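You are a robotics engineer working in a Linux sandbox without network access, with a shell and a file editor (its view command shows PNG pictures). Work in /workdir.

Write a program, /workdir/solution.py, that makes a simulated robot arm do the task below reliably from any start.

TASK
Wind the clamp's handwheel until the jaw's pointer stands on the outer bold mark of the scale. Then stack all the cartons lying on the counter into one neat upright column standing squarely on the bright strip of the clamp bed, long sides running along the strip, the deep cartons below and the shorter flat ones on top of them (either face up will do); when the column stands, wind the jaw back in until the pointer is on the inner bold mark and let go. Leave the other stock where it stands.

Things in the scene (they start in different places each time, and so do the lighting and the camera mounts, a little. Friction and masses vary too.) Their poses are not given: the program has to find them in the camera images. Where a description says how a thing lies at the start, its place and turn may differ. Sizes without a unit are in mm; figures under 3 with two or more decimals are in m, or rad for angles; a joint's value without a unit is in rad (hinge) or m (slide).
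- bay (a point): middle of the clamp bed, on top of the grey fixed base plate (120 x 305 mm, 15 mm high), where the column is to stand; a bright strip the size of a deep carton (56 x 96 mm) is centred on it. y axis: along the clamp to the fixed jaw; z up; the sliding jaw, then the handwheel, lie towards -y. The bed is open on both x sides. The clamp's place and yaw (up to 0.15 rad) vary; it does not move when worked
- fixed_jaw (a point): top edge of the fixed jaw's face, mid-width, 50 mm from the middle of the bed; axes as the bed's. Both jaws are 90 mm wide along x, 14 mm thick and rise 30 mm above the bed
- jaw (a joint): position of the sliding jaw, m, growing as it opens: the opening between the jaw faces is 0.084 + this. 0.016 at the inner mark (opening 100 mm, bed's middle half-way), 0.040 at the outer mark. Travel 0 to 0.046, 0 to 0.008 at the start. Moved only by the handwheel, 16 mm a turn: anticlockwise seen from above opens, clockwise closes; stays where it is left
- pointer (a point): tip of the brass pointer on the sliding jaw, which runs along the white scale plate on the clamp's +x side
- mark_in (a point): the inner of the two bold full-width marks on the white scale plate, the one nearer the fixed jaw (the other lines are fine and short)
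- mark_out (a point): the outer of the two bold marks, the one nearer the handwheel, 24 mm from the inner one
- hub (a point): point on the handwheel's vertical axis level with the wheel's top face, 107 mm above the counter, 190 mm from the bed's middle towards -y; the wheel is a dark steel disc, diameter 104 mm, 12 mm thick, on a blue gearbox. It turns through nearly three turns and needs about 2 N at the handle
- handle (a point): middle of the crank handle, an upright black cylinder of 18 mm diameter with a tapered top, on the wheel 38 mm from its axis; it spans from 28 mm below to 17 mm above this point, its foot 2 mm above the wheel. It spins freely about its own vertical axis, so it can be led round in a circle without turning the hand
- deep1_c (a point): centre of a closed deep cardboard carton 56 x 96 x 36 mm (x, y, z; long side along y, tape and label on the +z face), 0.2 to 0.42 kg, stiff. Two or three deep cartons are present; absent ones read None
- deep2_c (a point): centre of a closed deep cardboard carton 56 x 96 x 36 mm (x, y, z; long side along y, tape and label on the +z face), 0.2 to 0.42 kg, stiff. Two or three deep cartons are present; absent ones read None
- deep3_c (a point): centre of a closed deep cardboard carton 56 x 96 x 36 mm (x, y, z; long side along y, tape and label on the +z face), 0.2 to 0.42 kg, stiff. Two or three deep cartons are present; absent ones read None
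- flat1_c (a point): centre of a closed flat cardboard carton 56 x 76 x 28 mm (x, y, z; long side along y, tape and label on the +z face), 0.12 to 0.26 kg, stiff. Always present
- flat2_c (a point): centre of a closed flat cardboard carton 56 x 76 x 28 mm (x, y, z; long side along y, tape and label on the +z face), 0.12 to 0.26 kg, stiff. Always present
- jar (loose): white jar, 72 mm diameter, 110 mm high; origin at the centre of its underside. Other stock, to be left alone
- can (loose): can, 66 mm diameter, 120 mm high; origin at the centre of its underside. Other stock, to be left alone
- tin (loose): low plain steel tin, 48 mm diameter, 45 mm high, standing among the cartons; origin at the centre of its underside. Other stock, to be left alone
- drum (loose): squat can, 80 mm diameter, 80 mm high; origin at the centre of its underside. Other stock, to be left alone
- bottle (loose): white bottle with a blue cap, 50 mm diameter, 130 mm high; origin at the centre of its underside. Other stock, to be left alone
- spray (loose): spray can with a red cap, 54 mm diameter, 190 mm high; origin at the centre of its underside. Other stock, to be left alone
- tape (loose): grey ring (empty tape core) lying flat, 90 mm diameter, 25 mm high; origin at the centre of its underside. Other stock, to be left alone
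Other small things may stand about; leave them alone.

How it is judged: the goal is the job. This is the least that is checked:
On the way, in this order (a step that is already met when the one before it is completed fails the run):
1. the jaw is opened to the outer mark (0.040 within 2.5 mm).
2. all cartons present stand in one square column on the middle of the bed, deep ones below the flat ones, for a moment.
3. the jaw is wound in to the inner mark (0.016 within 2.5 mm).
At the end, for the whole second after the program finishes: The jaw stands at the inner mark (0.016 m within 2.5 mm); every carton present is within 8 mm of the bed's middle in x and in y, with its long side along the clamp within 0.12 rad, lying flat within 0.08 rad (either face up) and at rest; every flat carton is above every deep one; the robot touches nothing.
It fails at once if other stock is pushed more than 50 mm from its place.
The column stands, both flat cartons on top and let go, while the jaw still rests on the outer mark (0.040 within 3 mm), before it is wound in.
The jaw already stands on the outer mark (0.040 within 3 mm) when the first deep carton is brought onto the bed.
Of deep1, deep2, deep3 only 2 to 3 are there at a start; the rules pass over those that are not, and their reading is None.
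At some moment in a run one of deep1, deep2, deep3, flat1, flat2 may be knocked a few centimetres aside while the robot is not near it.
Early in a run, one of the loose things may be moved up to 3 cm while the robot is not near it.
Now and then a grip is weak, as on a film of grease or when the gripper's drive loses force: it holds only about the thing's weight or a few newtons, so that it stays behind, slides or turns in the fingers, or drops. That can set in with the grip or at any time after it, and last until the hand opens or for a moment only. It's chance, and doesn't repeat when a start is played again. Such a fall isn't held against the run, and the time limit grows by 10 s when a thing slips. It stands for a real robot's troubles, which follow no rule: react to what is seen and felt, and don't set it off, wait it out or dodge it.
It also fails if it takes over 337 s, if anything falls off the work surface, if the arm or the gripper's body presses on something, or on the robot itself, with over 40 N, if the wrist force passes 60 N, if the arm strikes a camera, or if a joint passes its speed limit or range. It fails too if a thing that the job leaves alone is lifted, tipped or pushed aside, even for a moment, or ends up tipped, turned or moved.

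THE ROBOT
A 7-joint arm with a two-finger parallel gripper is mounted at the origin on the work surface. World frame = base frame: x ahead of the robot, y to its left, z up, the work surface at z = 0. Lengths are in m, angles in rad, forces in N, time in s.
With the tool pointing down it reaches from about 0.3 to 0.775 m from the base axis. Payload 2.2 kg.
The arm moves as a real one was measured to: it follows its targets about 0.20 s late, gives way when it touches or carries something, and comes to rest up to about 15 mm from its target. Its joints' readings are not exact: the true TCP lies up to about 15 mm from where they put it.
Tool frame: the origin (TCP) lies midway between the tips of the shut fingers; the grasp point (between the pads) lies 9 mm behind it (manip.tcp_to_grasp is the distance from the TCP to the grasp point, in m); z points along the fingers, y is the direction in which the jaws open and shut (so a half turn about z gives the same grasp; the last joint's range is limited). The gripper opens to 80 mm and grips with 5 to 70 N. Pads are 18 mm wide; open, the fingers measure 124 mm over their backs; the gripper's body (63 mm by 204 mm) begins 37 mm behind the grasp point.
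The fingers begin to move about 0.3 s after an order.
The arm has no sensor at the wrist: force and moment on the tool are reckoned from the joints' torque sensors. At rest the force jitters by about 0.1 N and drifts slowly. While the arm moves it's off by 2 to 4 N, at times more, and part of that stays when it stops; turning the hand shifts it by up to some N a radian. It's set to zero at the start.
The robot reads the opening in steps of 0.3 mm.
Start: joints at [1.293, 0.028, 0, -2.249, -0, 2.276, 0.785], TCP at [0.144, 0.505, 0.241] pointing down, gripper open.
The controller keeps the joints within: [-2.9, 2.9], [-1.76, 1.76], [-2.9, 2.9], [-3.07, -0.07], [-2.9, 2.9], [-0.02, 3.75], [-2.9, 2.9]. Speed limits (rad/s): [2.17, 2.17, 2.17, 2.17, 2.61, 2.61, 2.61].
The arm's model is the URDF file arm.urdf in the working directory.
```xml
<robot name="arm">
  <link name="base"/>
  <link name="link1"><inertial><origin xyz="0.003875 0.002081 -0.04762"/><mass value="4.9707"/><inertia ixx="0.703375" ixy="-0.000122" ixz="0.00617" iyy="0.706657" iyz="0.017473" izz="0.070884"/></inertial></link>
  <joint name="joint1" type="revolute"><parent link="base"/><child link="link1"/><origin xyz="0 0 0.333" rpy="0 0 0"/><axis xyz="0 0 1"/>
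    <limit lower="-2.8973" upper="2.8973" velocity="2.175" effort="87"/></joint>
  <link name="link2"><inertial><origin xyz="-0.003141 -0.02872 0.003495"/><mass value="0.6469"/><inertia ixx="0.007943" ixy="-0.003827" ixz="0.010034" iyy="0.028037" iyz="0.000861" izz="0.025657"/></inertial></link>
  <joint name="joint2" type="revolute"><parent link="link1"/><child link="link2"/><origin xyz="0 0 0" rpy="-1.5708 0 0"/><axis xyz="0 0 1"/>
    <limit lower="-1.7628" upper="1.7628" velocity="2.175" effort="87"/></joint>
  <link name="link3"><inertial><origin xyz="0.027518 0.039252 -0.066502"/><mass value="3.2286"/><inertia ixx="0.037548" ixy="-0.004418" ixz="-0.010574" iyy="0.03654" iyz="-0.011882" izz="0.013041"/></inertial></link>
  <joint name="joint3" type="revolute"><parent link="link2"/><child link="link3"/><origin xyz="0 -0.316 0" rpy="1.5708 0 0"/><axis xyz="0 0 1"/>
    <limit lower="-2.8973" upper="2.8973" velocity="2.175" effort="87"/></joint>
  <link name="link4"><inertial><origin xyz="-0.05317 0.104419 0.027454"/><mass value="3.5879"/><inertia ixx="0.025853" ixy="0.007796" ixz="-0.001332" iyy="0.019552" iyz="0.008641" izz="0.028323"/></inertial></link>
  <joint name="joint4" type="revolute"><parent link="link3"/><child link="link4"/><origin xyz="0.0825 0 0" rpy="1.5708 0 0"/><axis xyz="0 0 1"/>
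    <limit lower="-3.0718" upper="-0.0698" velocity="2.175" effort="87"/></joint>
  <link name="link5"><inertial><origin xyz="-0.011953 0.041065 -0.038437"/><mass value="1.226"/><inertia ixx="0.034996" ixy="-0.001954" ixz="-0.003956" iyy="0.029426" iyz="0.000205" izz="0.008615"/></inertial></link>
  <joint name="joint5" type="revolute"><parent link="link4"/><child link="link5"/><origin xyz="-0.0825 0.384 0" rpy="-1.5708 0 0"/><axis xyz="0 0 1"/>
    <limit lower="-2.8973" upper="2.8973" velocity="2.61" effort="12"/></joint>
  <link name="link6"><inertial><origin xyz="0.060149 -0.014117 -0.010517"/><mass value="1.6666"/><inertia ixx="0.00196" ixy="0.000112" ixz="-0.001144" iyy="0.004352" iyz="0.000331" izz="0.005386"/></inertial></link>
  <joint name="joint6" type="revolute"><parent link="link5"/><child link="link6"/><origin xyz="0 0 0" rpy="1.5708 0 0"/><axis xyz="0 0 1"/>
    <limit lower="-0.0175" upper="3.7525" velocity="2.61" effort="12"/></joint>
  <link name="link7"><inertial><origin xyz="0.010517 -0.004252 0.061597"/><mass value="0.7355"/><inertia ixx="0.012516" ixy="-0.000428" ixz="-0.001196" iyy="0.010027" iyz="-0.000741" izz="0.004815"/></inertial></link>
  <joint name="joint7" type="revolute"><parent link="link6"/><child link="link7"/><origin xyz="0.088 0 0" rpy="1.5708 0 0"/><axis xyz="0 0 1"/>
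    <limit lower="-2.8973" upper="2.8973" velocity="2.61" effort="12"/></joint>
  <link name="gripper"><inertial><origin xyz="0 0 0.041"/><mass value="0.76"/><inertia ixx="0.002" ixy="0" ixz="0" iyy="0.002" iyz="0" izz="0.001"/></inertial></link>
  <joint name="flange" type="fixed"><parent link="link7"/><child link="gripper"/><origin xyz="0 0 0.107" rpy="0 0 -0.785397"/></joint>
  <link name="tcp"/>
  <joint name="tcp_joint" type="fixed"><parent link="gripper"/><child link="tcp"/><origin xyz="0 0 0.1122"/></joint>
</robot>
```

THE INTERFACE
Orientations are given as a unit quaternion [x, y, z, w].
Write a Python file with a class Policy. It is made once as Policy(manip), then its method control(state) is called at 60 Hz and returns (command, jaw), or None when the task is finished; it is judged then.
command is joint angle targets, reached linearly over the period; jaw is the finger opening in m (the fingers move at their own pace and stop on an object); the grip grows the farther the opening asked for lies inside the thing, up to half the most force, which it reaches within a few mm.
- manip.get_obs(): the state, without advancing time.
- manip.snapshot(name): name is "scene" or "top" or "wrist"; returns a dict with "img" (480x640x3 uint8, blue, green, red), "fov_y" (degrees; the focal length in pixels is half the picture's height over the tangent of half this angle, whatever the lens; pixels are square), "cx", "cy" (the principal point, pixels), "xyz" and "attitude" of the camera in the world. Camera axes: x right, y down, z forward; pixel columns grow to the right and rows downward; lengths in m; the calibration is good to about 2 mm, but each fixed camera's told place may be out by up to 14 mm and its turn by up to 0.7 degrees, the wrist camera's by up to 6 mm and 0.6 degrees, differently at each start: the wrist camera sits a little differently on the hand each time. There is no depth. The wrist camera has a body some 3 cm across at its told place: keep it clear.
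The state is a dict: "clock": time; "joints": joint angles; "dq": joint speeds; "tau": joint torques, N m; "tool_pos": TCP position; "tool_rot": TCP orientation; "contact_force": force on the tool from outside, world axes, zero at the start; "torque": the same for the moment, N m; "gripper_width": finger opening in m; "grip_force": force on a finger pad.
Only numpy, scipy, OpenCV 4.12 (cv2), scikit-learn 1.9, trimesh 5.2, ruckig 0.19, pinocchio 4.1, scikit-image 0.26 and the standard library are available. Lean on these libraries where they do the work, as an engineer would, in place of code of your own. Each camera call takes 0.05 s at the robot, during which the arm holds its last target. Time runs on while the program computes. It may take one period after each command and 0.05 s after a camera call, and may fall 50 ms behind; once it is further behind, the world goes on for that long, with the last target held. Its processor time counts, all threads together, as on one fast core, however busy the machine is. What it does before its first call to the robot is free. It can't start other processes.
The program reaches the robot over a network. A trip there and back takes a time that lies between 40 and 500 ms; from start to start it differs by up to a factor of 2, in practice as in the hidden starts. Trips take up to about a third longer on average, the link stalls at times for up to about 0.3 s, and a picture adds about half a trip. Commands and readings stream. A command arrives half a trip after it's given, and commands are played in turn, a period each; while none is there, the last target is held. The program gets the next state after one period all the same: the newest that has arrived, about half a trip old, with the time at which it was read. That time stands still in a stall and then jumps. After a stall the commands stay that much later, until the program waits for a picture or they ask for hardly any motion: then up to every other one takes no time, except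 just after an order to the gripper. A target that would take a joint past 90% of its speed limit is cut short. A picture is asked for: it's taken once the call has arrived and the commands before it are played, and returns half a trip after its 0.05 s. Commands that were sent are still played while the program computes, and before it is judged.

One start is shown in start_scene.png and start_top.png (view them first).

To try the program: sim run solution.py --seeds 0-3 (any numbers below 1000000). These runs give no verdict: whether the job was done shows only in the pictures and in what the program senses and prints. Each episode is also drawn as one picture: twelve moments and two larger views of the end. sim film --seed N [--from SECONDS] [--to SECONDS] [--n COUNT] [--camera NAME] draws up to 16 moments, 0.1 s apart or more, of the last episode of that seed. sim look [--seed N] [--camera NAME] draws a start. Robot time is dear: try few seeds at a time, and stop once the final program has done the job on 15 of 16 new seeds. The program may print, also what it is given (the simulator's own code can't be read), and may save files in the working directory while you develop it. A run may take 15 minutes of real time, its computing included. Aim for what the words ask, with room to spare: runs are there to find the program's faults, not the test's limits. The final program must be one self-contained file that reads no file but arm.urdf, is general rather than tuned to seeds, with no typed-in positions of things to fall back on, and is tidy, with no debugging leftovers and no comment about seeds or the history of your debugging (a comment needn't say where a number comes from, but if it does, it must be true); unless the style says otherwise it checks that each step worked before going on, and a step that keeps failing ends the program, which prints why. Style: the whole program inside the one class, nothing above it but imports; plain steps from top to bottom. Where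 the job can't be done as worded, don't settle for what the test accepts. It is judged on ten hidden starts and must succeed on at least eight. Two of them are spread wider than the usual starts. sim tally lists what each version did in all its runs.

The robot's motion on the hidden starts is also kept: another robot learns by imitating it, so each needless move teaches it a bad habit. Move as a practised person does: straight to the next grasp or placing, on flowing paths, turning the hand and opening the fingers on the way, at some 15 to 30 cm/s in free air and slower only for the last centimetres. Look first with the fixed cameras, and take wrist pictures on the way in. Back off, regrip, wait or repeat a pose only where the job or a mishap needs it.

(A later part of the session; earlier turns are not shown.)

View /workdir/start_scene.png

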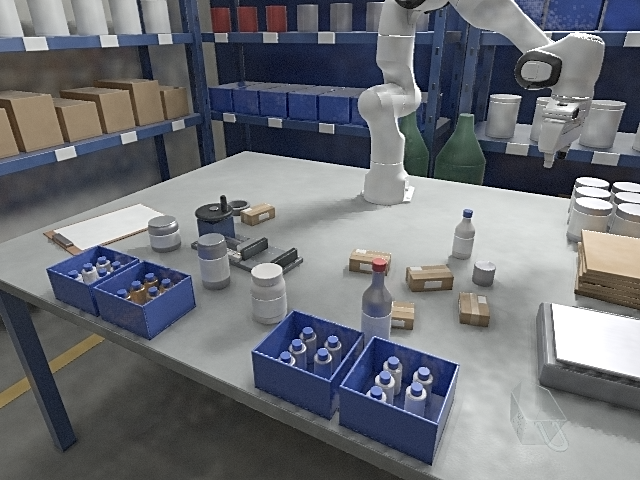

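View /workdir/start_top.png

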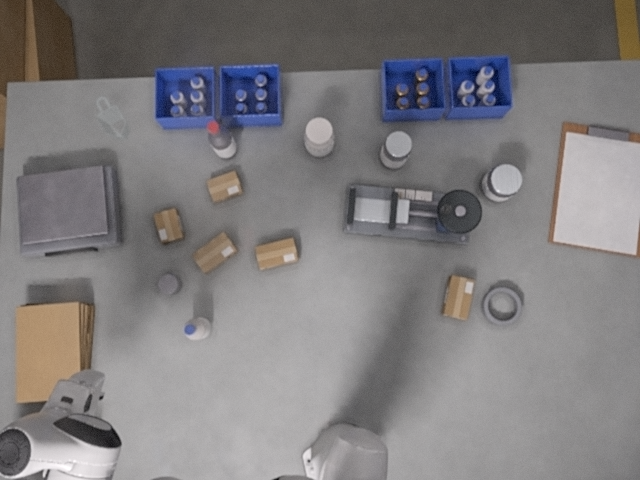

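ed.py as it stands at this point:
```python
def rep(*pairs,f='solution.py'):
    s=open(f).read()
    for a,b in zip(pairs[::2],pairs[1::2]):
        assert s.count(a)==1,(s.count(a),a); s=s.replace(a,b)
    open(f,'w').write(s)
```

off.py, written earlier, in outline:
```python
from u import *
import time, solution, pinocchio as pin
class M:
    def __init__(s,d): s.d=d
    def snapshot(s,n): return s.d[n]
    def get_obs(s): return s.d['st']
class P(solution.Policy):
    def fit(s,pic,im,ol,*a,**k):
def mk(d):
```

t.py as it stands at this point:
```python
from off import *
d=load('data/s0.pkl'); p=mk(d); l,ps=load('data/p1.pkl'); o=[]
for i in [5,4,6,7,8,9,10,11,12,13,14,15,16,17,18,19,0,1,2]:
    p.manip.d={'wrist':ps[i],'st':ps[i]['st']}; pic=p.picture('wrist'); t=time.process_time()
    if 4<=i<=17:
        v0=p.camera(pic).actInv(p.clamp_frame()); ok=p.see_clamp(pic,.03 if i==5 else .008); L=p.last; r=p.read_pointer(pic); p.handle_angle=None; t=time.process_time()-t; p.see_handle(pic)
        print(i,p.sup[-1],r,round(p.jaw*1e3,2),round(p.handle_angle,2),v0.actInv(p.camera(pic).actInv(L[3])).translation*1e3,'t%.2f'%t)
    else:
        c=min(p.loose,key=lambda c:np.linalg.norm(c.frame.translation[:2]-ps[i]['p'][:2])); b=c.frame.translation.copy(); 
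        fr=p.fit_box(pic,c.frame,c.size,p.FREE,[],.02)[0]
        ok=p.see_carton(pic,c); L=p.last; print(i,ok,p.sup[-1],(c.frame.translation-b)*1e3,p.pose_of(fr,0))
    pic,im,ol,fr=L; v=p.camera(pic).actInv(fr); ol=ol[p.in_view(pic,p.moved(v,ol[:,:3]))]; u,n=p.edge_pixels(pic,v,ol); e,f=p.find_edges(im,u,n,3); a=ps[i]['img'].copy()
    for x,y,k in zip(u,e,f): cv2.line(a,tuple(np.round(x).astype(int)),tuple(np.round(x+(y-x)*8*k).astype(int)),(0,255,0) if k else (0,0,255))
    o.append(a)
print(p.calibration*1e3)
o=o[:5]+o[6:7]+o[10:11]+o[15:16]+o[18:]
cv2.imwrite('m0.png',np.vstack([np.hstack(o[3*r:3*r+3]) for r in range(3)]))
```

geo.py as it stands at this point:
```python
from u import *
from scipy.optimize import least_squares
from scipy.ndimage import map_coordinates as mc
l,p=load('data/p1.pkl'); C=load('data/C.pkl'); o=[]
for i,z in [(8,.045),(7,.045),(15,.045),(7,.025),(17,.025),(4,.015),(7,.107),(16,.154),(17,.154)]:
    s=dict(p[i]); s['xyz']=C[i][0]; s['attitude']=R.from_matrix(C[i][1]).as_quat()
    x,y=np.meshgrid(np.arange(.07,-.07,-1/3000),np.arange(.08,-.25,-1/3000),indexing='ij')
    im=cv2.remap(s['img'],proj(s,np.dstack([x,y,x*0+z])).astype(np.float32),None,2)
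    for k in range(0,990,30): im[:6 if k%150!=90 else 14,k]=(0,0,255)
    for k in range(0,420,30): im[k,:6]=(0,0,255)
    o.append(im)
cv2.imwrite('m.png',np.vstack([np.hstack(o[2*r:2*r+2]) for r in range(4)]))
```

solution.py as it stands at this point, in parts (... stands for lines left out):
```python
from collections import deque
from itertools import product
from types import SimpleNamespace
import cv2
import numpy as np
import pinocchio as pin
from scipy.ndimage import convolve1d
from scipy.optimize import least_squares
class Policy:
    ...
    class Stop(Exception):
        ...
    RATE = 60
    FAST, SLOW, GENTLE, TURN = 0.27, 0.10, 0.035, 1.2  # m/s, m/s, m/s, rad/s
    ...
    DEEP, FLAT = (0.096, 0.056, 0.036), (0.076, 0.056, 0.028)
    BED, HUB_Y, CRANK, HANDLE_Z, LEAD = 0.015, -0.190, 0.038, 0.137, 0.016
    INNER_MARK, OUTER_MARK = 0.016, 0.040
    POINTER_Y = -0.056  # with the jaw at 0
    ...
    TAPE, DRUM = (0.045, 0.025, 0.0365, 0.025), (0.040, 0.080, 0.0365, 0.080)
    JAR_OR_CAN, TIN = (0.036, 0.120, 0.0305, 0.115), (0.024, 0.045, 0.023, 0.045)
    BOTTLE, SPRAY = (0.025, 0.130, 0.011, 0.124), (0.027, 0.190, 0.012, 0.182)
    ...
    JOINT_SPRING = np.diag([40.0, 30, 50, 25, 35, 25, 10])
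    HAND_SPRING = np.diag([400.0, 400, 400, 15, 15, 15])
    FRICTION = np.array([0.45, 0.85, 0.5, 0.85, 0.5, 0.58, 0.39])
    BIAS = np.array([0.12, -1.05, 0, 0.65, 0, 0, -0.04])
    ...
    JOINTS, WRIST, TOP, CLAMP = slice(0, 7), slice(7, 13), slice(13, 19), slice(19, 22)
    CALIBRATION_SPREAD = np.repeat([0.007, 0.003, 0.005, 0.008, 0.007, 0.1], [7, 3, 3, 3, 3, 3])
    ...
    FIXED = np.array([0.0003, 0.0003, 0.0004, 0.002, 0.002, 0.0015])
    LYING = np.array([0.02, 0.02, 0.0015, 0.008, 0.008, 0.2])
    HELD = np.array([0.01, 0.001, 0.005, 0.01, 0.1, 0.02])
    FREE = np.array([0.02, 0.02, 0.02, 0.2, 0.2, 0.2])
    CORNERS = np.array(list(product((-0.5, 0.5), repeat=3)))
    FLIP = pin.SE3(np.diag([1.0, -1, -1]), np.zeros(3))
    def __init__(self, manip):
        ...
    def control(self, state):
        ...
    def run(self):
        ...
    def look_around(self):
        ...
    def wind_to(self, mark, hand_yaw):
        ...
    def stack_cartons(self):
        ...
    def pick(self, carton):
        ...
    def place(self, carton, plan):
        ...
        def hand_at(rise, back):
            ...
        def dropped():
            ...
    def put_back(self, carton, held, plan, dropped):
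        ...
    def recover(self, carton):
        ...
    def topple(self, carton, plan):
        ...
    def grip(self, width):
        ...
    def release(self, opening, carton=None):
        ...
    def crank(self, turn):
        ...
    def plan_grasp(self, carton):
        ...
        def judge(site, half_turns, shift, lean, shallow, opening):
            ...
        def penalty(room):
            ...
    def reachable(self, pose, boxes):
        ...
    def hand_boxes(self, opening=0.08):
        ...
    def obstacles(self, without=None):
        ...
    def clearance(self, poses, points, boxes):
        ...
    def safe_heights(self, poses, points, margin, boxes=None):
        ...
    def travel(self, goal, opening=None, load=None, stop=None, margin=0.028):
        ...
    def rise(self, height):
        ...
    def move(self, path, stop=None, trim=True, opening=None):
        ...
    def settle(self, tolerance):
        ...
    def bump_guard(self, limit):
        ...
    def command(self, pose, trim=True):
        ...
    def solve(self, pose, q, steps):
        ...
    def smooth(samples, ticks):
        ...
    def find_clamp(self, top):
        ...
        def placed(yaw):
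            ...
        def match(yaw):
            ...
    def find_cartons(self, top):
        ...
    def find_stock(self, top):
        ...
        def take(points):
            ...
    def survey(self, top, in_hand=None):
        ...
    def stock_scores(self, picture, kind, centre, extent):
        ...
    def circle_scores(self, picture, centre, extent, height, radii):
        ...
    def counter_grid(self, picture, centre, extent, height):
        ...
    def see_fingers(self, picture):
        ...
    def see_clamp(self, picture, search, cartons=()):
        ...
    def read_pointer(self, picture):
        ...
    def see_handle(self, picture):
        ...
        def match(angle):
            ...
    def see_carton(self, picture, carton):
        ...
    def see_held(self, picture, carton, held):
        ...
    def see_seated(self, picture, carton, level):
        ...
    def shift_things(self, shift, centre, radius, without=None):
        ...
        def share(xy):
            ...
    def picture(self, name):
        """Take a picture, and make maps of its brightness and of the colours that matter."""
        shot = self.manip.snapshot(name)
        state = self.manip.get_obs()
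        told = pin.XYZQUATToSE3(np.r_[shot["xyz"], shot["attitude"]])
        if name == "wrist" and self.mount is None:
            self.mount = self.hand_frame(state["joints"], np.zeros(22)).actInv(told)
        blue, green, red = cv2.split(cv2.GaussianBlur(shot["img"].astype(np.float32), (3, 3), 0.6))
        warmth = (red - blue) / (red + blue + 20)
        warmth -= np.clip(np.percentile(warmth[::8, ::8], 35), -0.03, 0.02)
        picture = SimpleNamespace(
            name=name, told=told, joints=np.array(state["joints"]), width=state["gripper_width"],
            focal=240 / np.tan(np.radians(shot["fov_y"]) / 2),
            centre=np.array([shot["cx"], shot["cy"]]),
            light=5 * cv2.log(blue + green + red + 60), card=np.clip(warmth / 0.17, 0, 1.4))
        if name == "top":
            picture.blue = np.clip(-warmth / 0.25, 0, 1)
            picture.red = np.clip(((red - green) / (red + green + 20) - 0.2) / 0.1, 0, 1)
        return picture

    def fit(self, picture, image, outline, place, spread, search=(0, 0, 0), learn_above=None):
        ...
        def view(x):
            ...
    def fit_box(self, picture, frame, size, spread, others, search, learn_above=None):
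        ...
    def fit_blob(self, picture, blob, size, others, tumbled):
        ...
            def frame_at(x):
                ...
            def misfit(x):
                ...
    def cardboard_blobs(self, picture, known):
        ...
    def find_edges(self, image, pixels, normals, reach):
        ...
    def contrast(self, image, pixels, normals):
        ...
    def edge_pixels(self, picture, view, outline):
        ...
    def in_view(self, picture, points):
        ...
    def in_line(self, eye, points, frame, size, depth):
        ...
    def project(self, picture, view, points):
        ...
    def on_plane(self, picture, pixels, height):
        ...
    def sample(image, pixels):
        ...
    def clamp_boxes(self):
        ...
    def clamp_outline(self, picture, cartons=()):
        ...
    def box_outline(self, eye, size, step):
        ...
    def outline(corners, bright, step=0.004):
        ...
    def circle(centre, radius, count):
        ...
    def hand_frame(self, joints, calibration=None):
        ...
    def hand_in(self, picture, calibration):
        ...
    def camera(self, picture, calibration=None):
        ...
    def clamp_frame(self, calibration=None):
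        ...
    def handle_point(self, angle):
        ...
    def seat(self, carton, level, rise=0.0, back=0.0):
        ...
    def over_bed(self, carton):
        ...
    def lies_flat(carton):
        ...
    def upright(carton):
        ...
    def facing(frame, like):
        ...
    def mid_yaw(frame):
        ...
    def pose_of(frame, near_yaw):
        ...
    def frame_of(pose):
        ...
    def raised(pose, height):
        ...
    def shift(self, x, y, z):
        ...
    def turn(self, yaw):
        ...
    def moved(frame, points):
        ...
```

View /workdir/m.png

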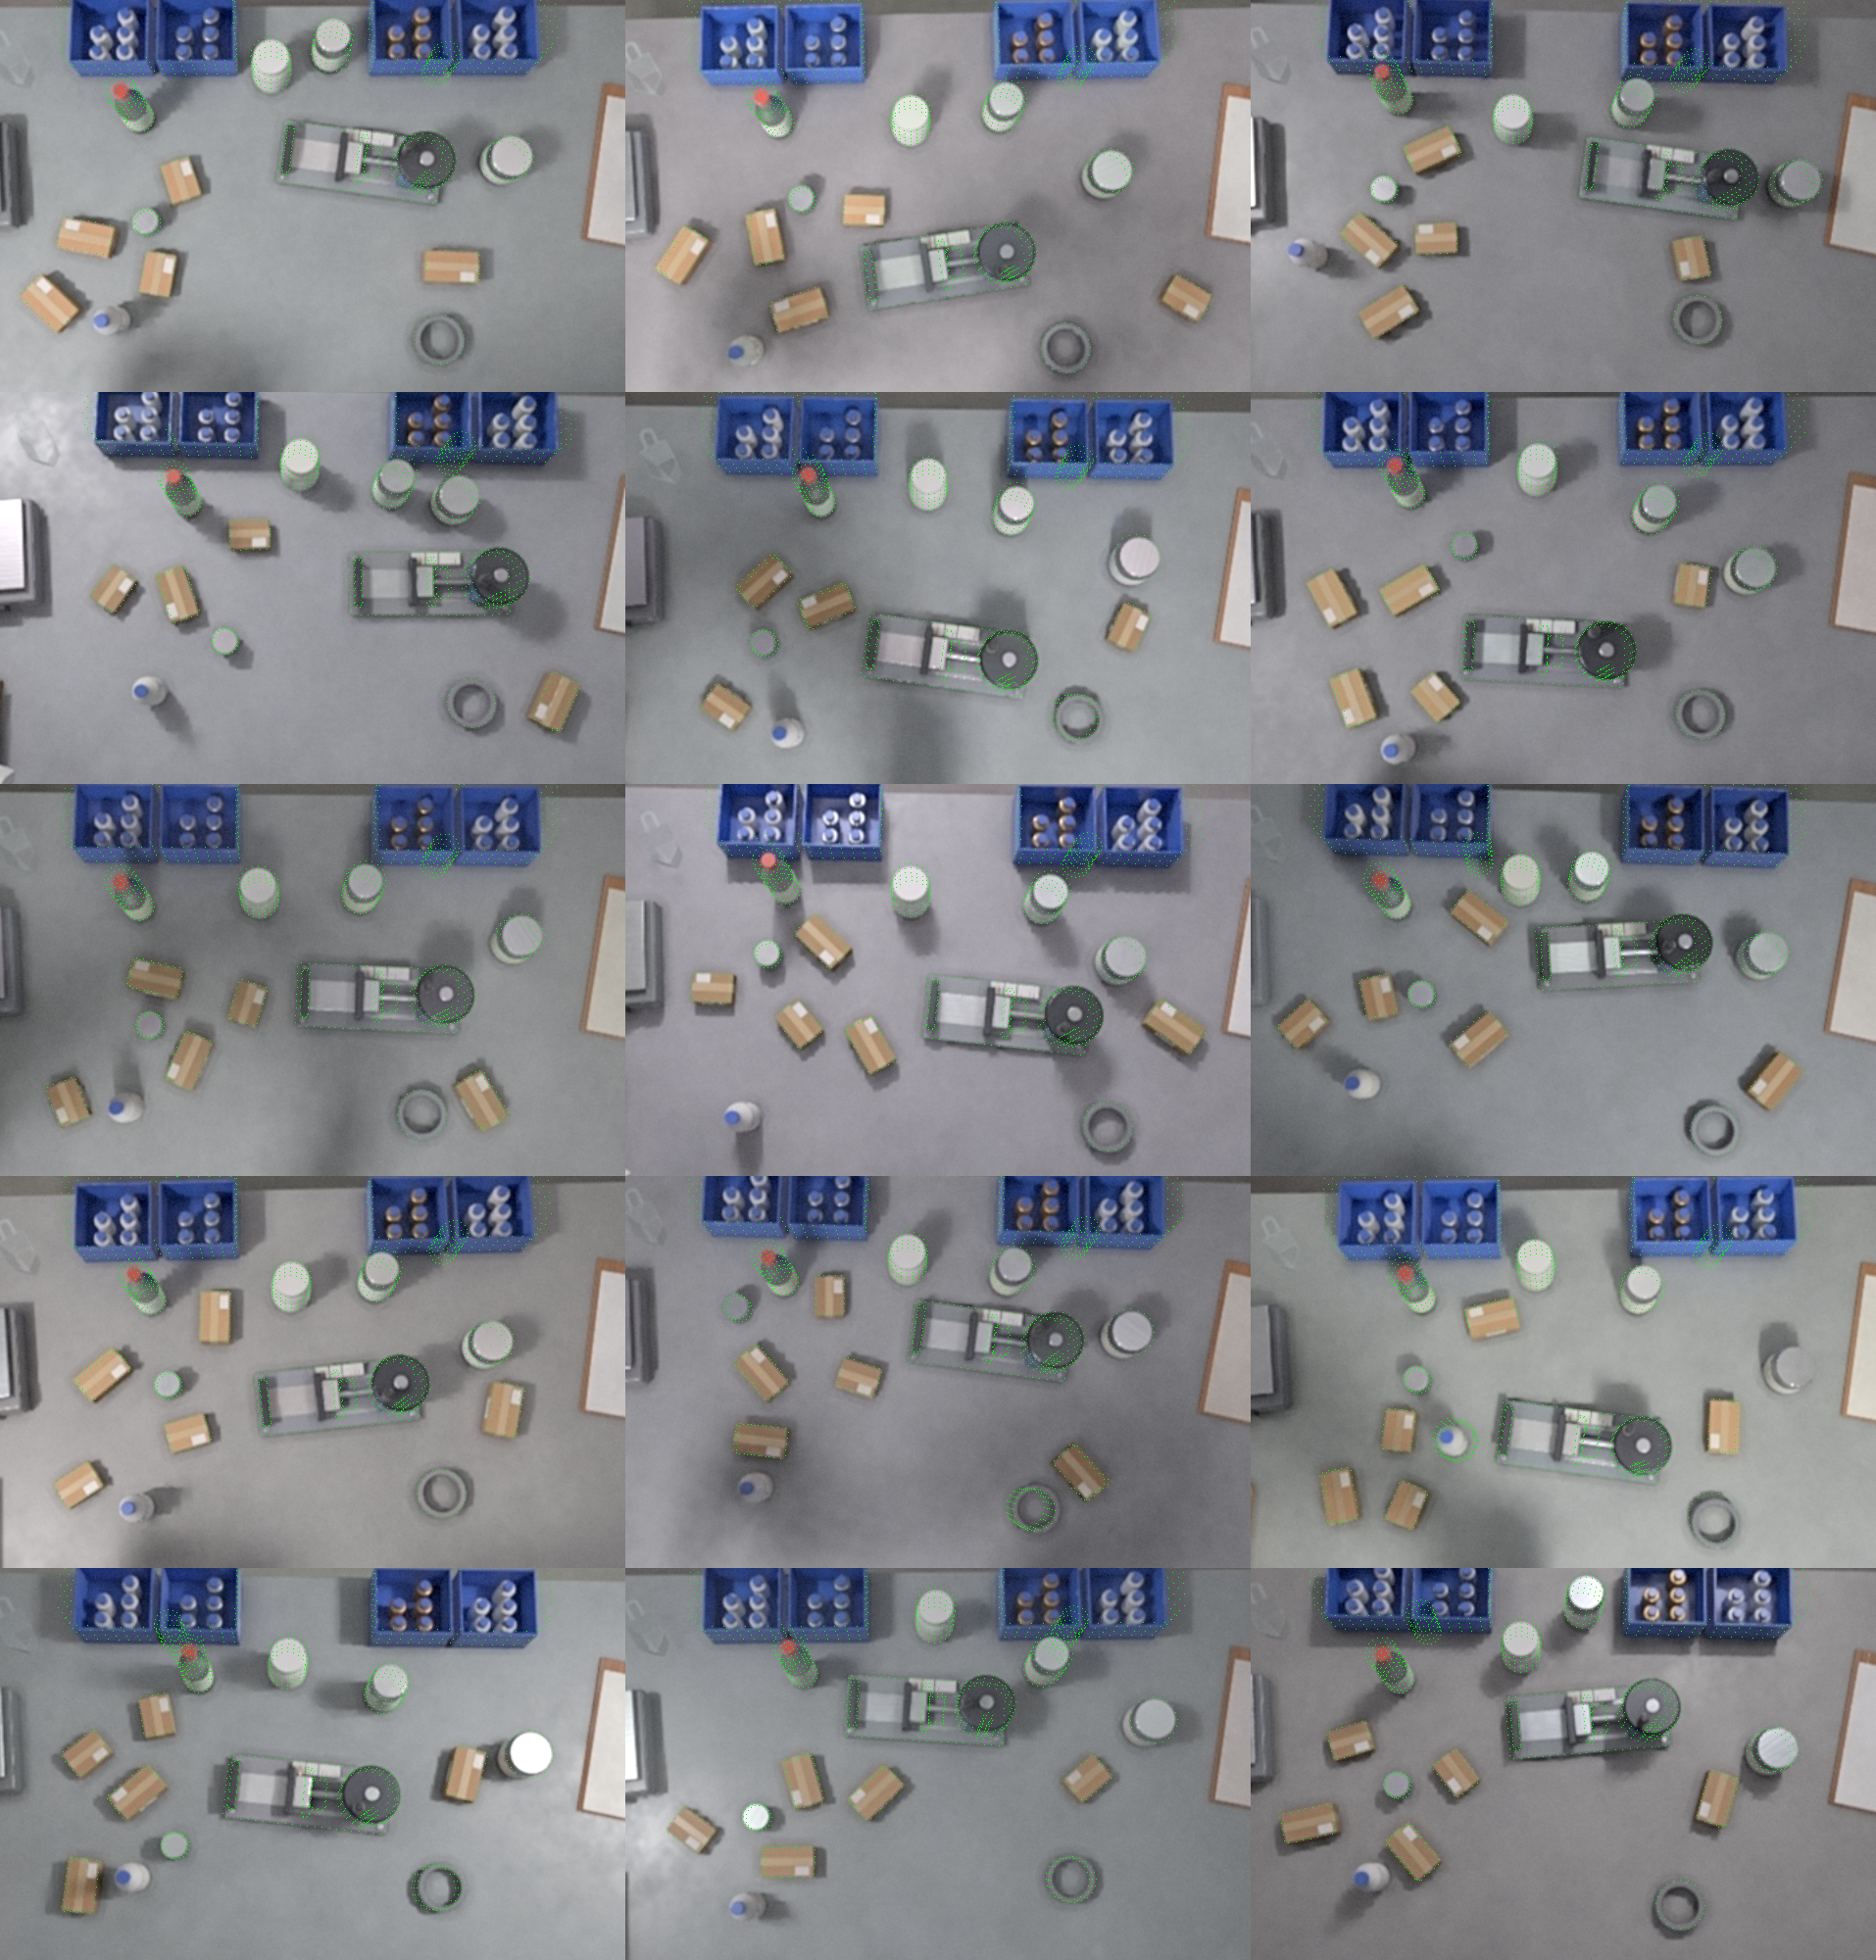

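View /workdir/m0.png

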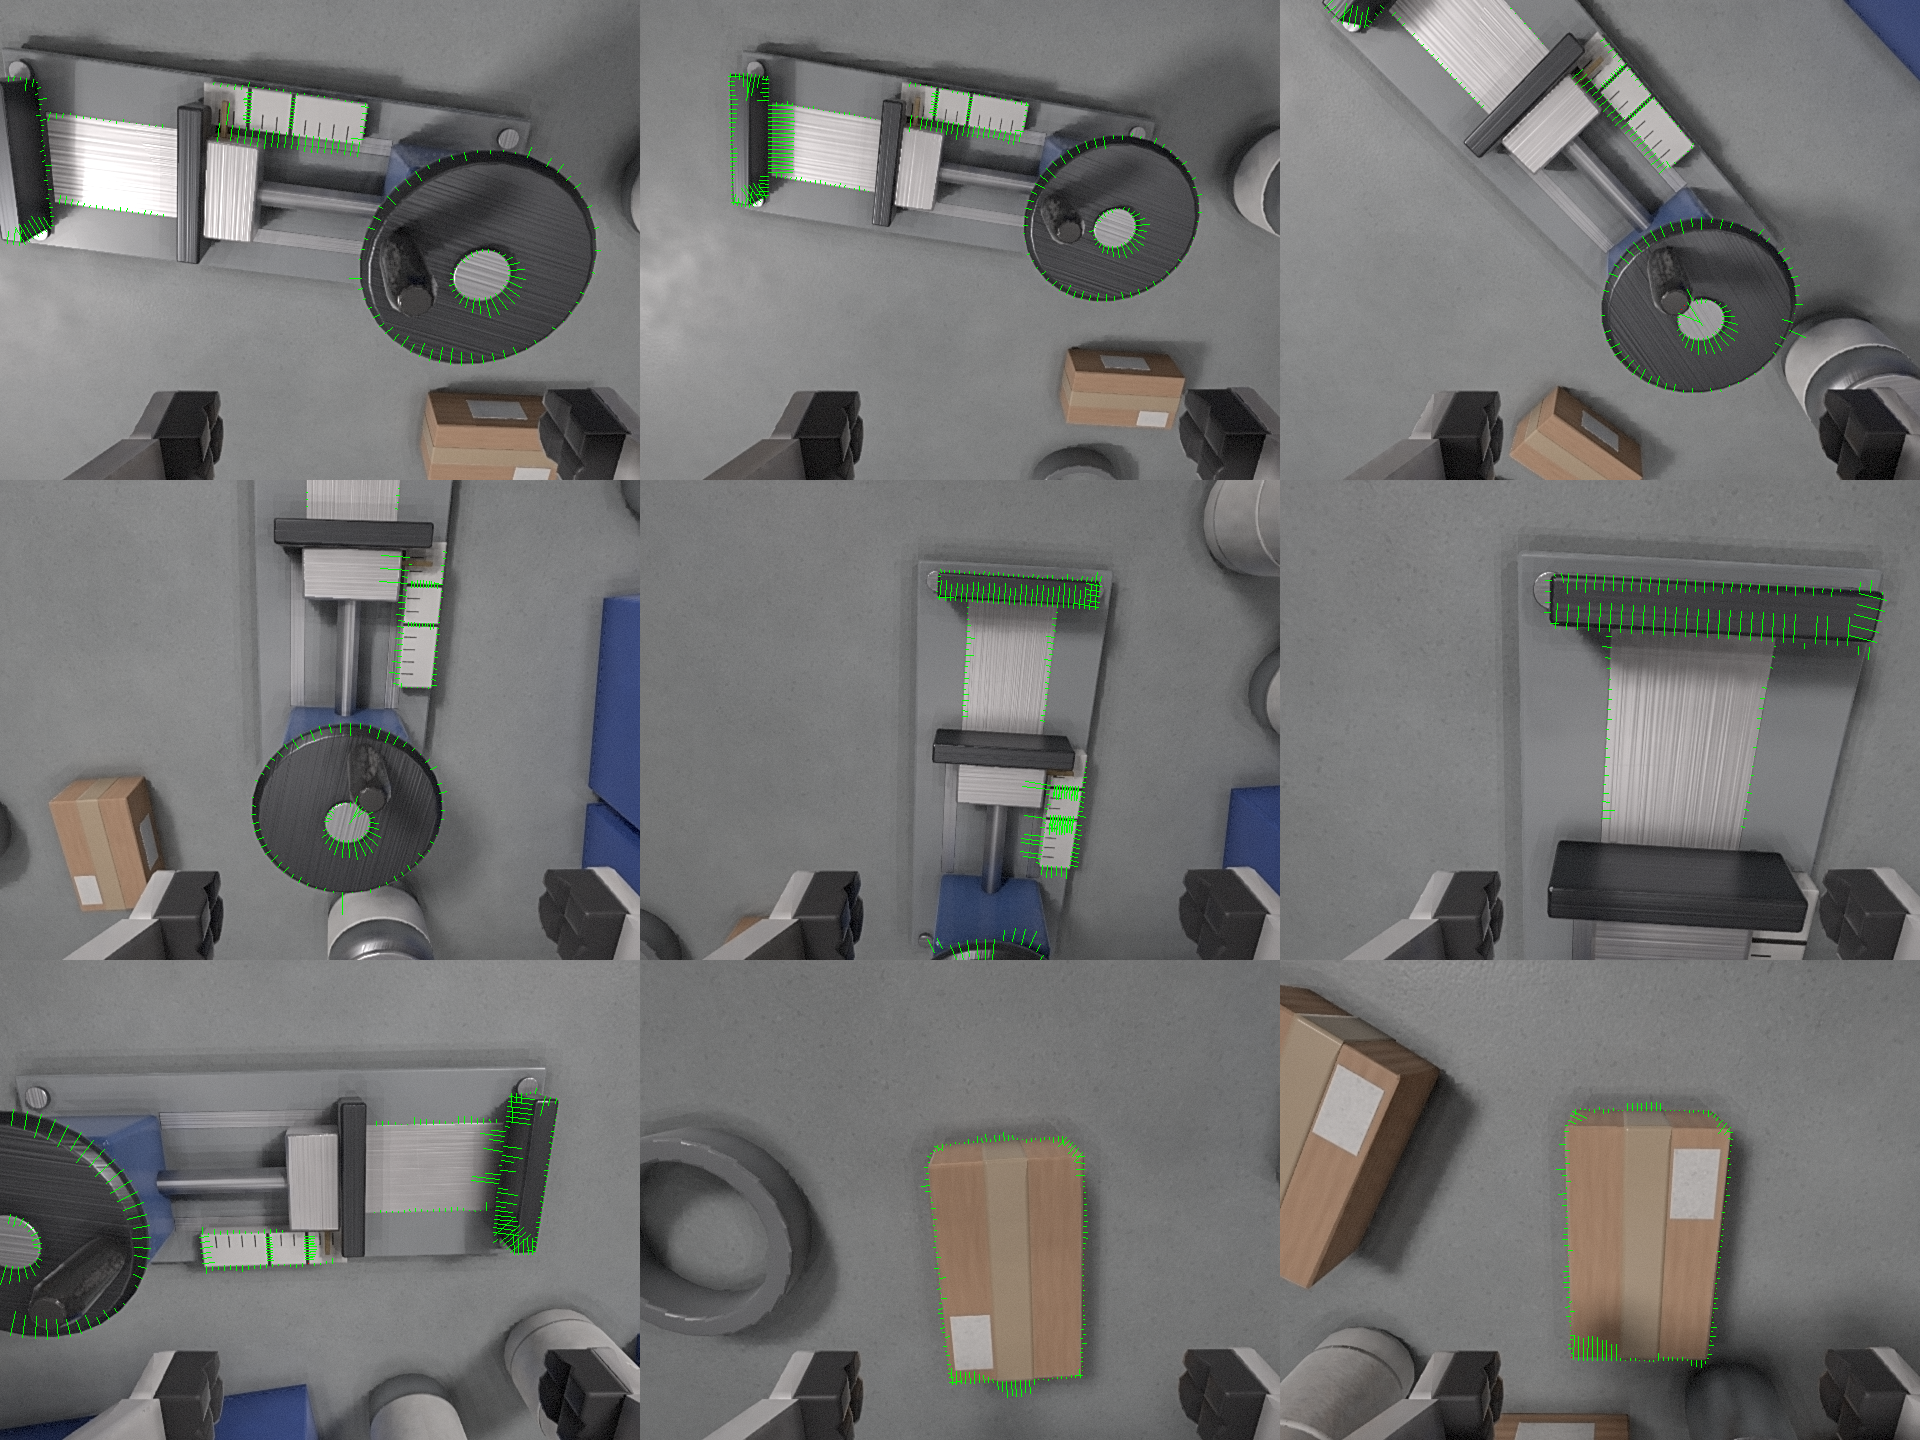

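```bash
cd /workdir; python - <<'E'
from ed import rep
rep("light=5 * cv2.log(blue + green + red + 60)","light=0.5 * cv2.sqrt(blue + green + red)")
E
cat > ba2.py <<'E'
from off import *
from scipy.optimize import least_squares
d=load('data/s0.pkl'); p=mk(d); l,ps=load('data/p1.pkl'); V=[]
for i in [5,4,6,7,8,9,10,11,12,13,14,15,16,17]:
    p.manip.d={'wrist':ps[i],'st':ps[i]['st']}; pic=p.picture('wrist'); p.FIXED=np.array([.003]*3+[.01]*3); p.see_clamp(pic,.03 if i==5 else .008); _,im,ol,fr=p.last
    v=p.camera(pic).actInv(fr); ol=ol[p.in_view(pic,p.moved(v,ol[:,:3]))]; u,n=p.edge_pixels(pic,v,ol); e,f=p.find_edges(im,u,n,4); V.append((pic,ol[f,:3],e[f],n[f]))
names='strip sxo sxi sye sz my mw jx jy jz jy0 wr wlo whi cr cz k1 foc cx cy'.split()
def geo(P,g):
    g=dict(zip(names,g)); Q=P.copy(); x,y,z=P.T; eq=lambda a,b:abs(a-b)<1e-6
    j=y>.0499; s=eq(z,.015)&~j; Q[s,0]+=np.sign(x[s])*g['strip']
    s=eq(z,.025)&~j; Q[s,2]+=g['sz']; Q[s&eq(x,.058),0]+=g['sxo']; Q[s&eq(x,.036),0]+=g['sxi']; Q[s&eq(y,-.138),1]+=g['sye']
    for yy,sg in ((-.071,1),(-.073,-1),(-.095,1),(-.097,-1)): Q[s&eq(y,yy),1]+=g['my']+sg*g['mw']
    Q[j,0]+=x[j]/.045*g['jx']; Q[j,1]+=(y[j]-.057)/.007*g['jy']; Q[j,2]+=(z[j]-.03)/.015*g['jz']
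    r=P[:,:2]-[0,-.19]; r/=np.linalg.norm(r,axis=1)[:,None]
    for zz,a,b in ((.097,'wr','wlo'),(.105,'wr','whi'),(.110,'cr','cz')): s=eq(z,zz); Q[s,:2]+=r[s]*g[a]; Q[s,2]+=g[b]
    return Q
N=len(names)
def res(x,js):
    o=[]
    for k,(pic,P,e,n) in enumerate(V):
        v=p.camera(pic,x[:22]).actInv(p.clamp_frame(x[:22])*pin.exp6(x[22+N+6*k:28+N+6*k])); u=p.project(pic,v,geo(P,x[22:22+N]))-pic.centre
        u=u*(1+x[22+N-3]*5+x[22+N-4]*20*(u**2).sum(1,keepdims=True)/448**2)+pic.centre+x[22+N-2:22+N]*500; r=((u-e)*n).sum(1); o.append(r/(1+(r/.8)**2)**.35)
    return np.r_[np.concatenate(o),x[:19]/p.CALIBRATION_SPREAD[:19],x[22:22+N]/.002,x[22+N:]/np.tile([js]*3+[js*5]*3,len(V))]
for js in (.0003,):
    r=least_squares(res,np.r_[p.calibration,np.zeros(N+6*len(V))],args=(js,),x_scale=1e-3,max_nfev=30); x=r.x
    print(js,r.cost,r.fun.std(),x[:22]*1e3,dict(zip(names,(x[22:22+N]*1e3).round(2).tolist()))); print((x[22+N:].reshape(-1,6)*1e3).round(1))
E
OMP_NUM_THREADS=1 python ba2.py
```

```text
0.0003 283.1383489448411 0.4252841557672292 [  -0.2915    7.8638   15.5785   -9.0094   15.8527   -2.1744   -3.1688   -3.7683   -3.0995    0.4964   -0.9851    8.6788    2.2262   -0.        0.
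    0.        0.        0.        0.      648.1873  -20.1917 -136.0002] {'strip': -0.28, 'sxo': -0.88, 'sxi': -1.12, 'sye': 1.13, 'sz': 1.52, 'my': 0.03, 'mw': -0.06, 'jx': -0.54, 'jy': -0.52, 'jz': -0.8, 'jy0': -0.0, 'wr': -0.57, 'wlo': 1.59, 'whi': -2.6, 'cr': 0.02, 'cz': 0.3, 'k1': -0.06, 'foc': 0.03, 'cx': 1.02, 'cy': 3.56}
[[ 0.1  0.1  0.3  0.1 -0.3  0. ]
 [ 0.1 -0.2 -0.1 -0.1 -0.1  0. ]
 [ 0.  -0.   0.   0.1  0.1 -0. ]
 [-0.1 -0.   0.   0.3  0.4  0.2]
 [ 0.1 -0.1 -0.1  0.9 -0.4 -0.6]
 [-0.   0.1  0.1 -0.8 -0.3 -0.5]
 [-0.   0.1 -0.1 -1.4 -0.2  0.5]
 [-0.   0.1  0.1 -0.9 -0.4 -0.6]
 [ 0.1 -0.4 -0.4  0.7  0.4  0.3]
 [ 0.1  0.  -0.1 -0.1 -0.2 -0.7]
 [-0.2 -0.  -0.1 -0.6  0.3  0.8]
 [ 0.1  0.1  0.1 -0.2  0.2  0. ]
 [-0.1  0.2  0.  -0.4  0.5  0. ]
 [-0.   0.2  0.3 -0.3 -0.7  0.6]]
```

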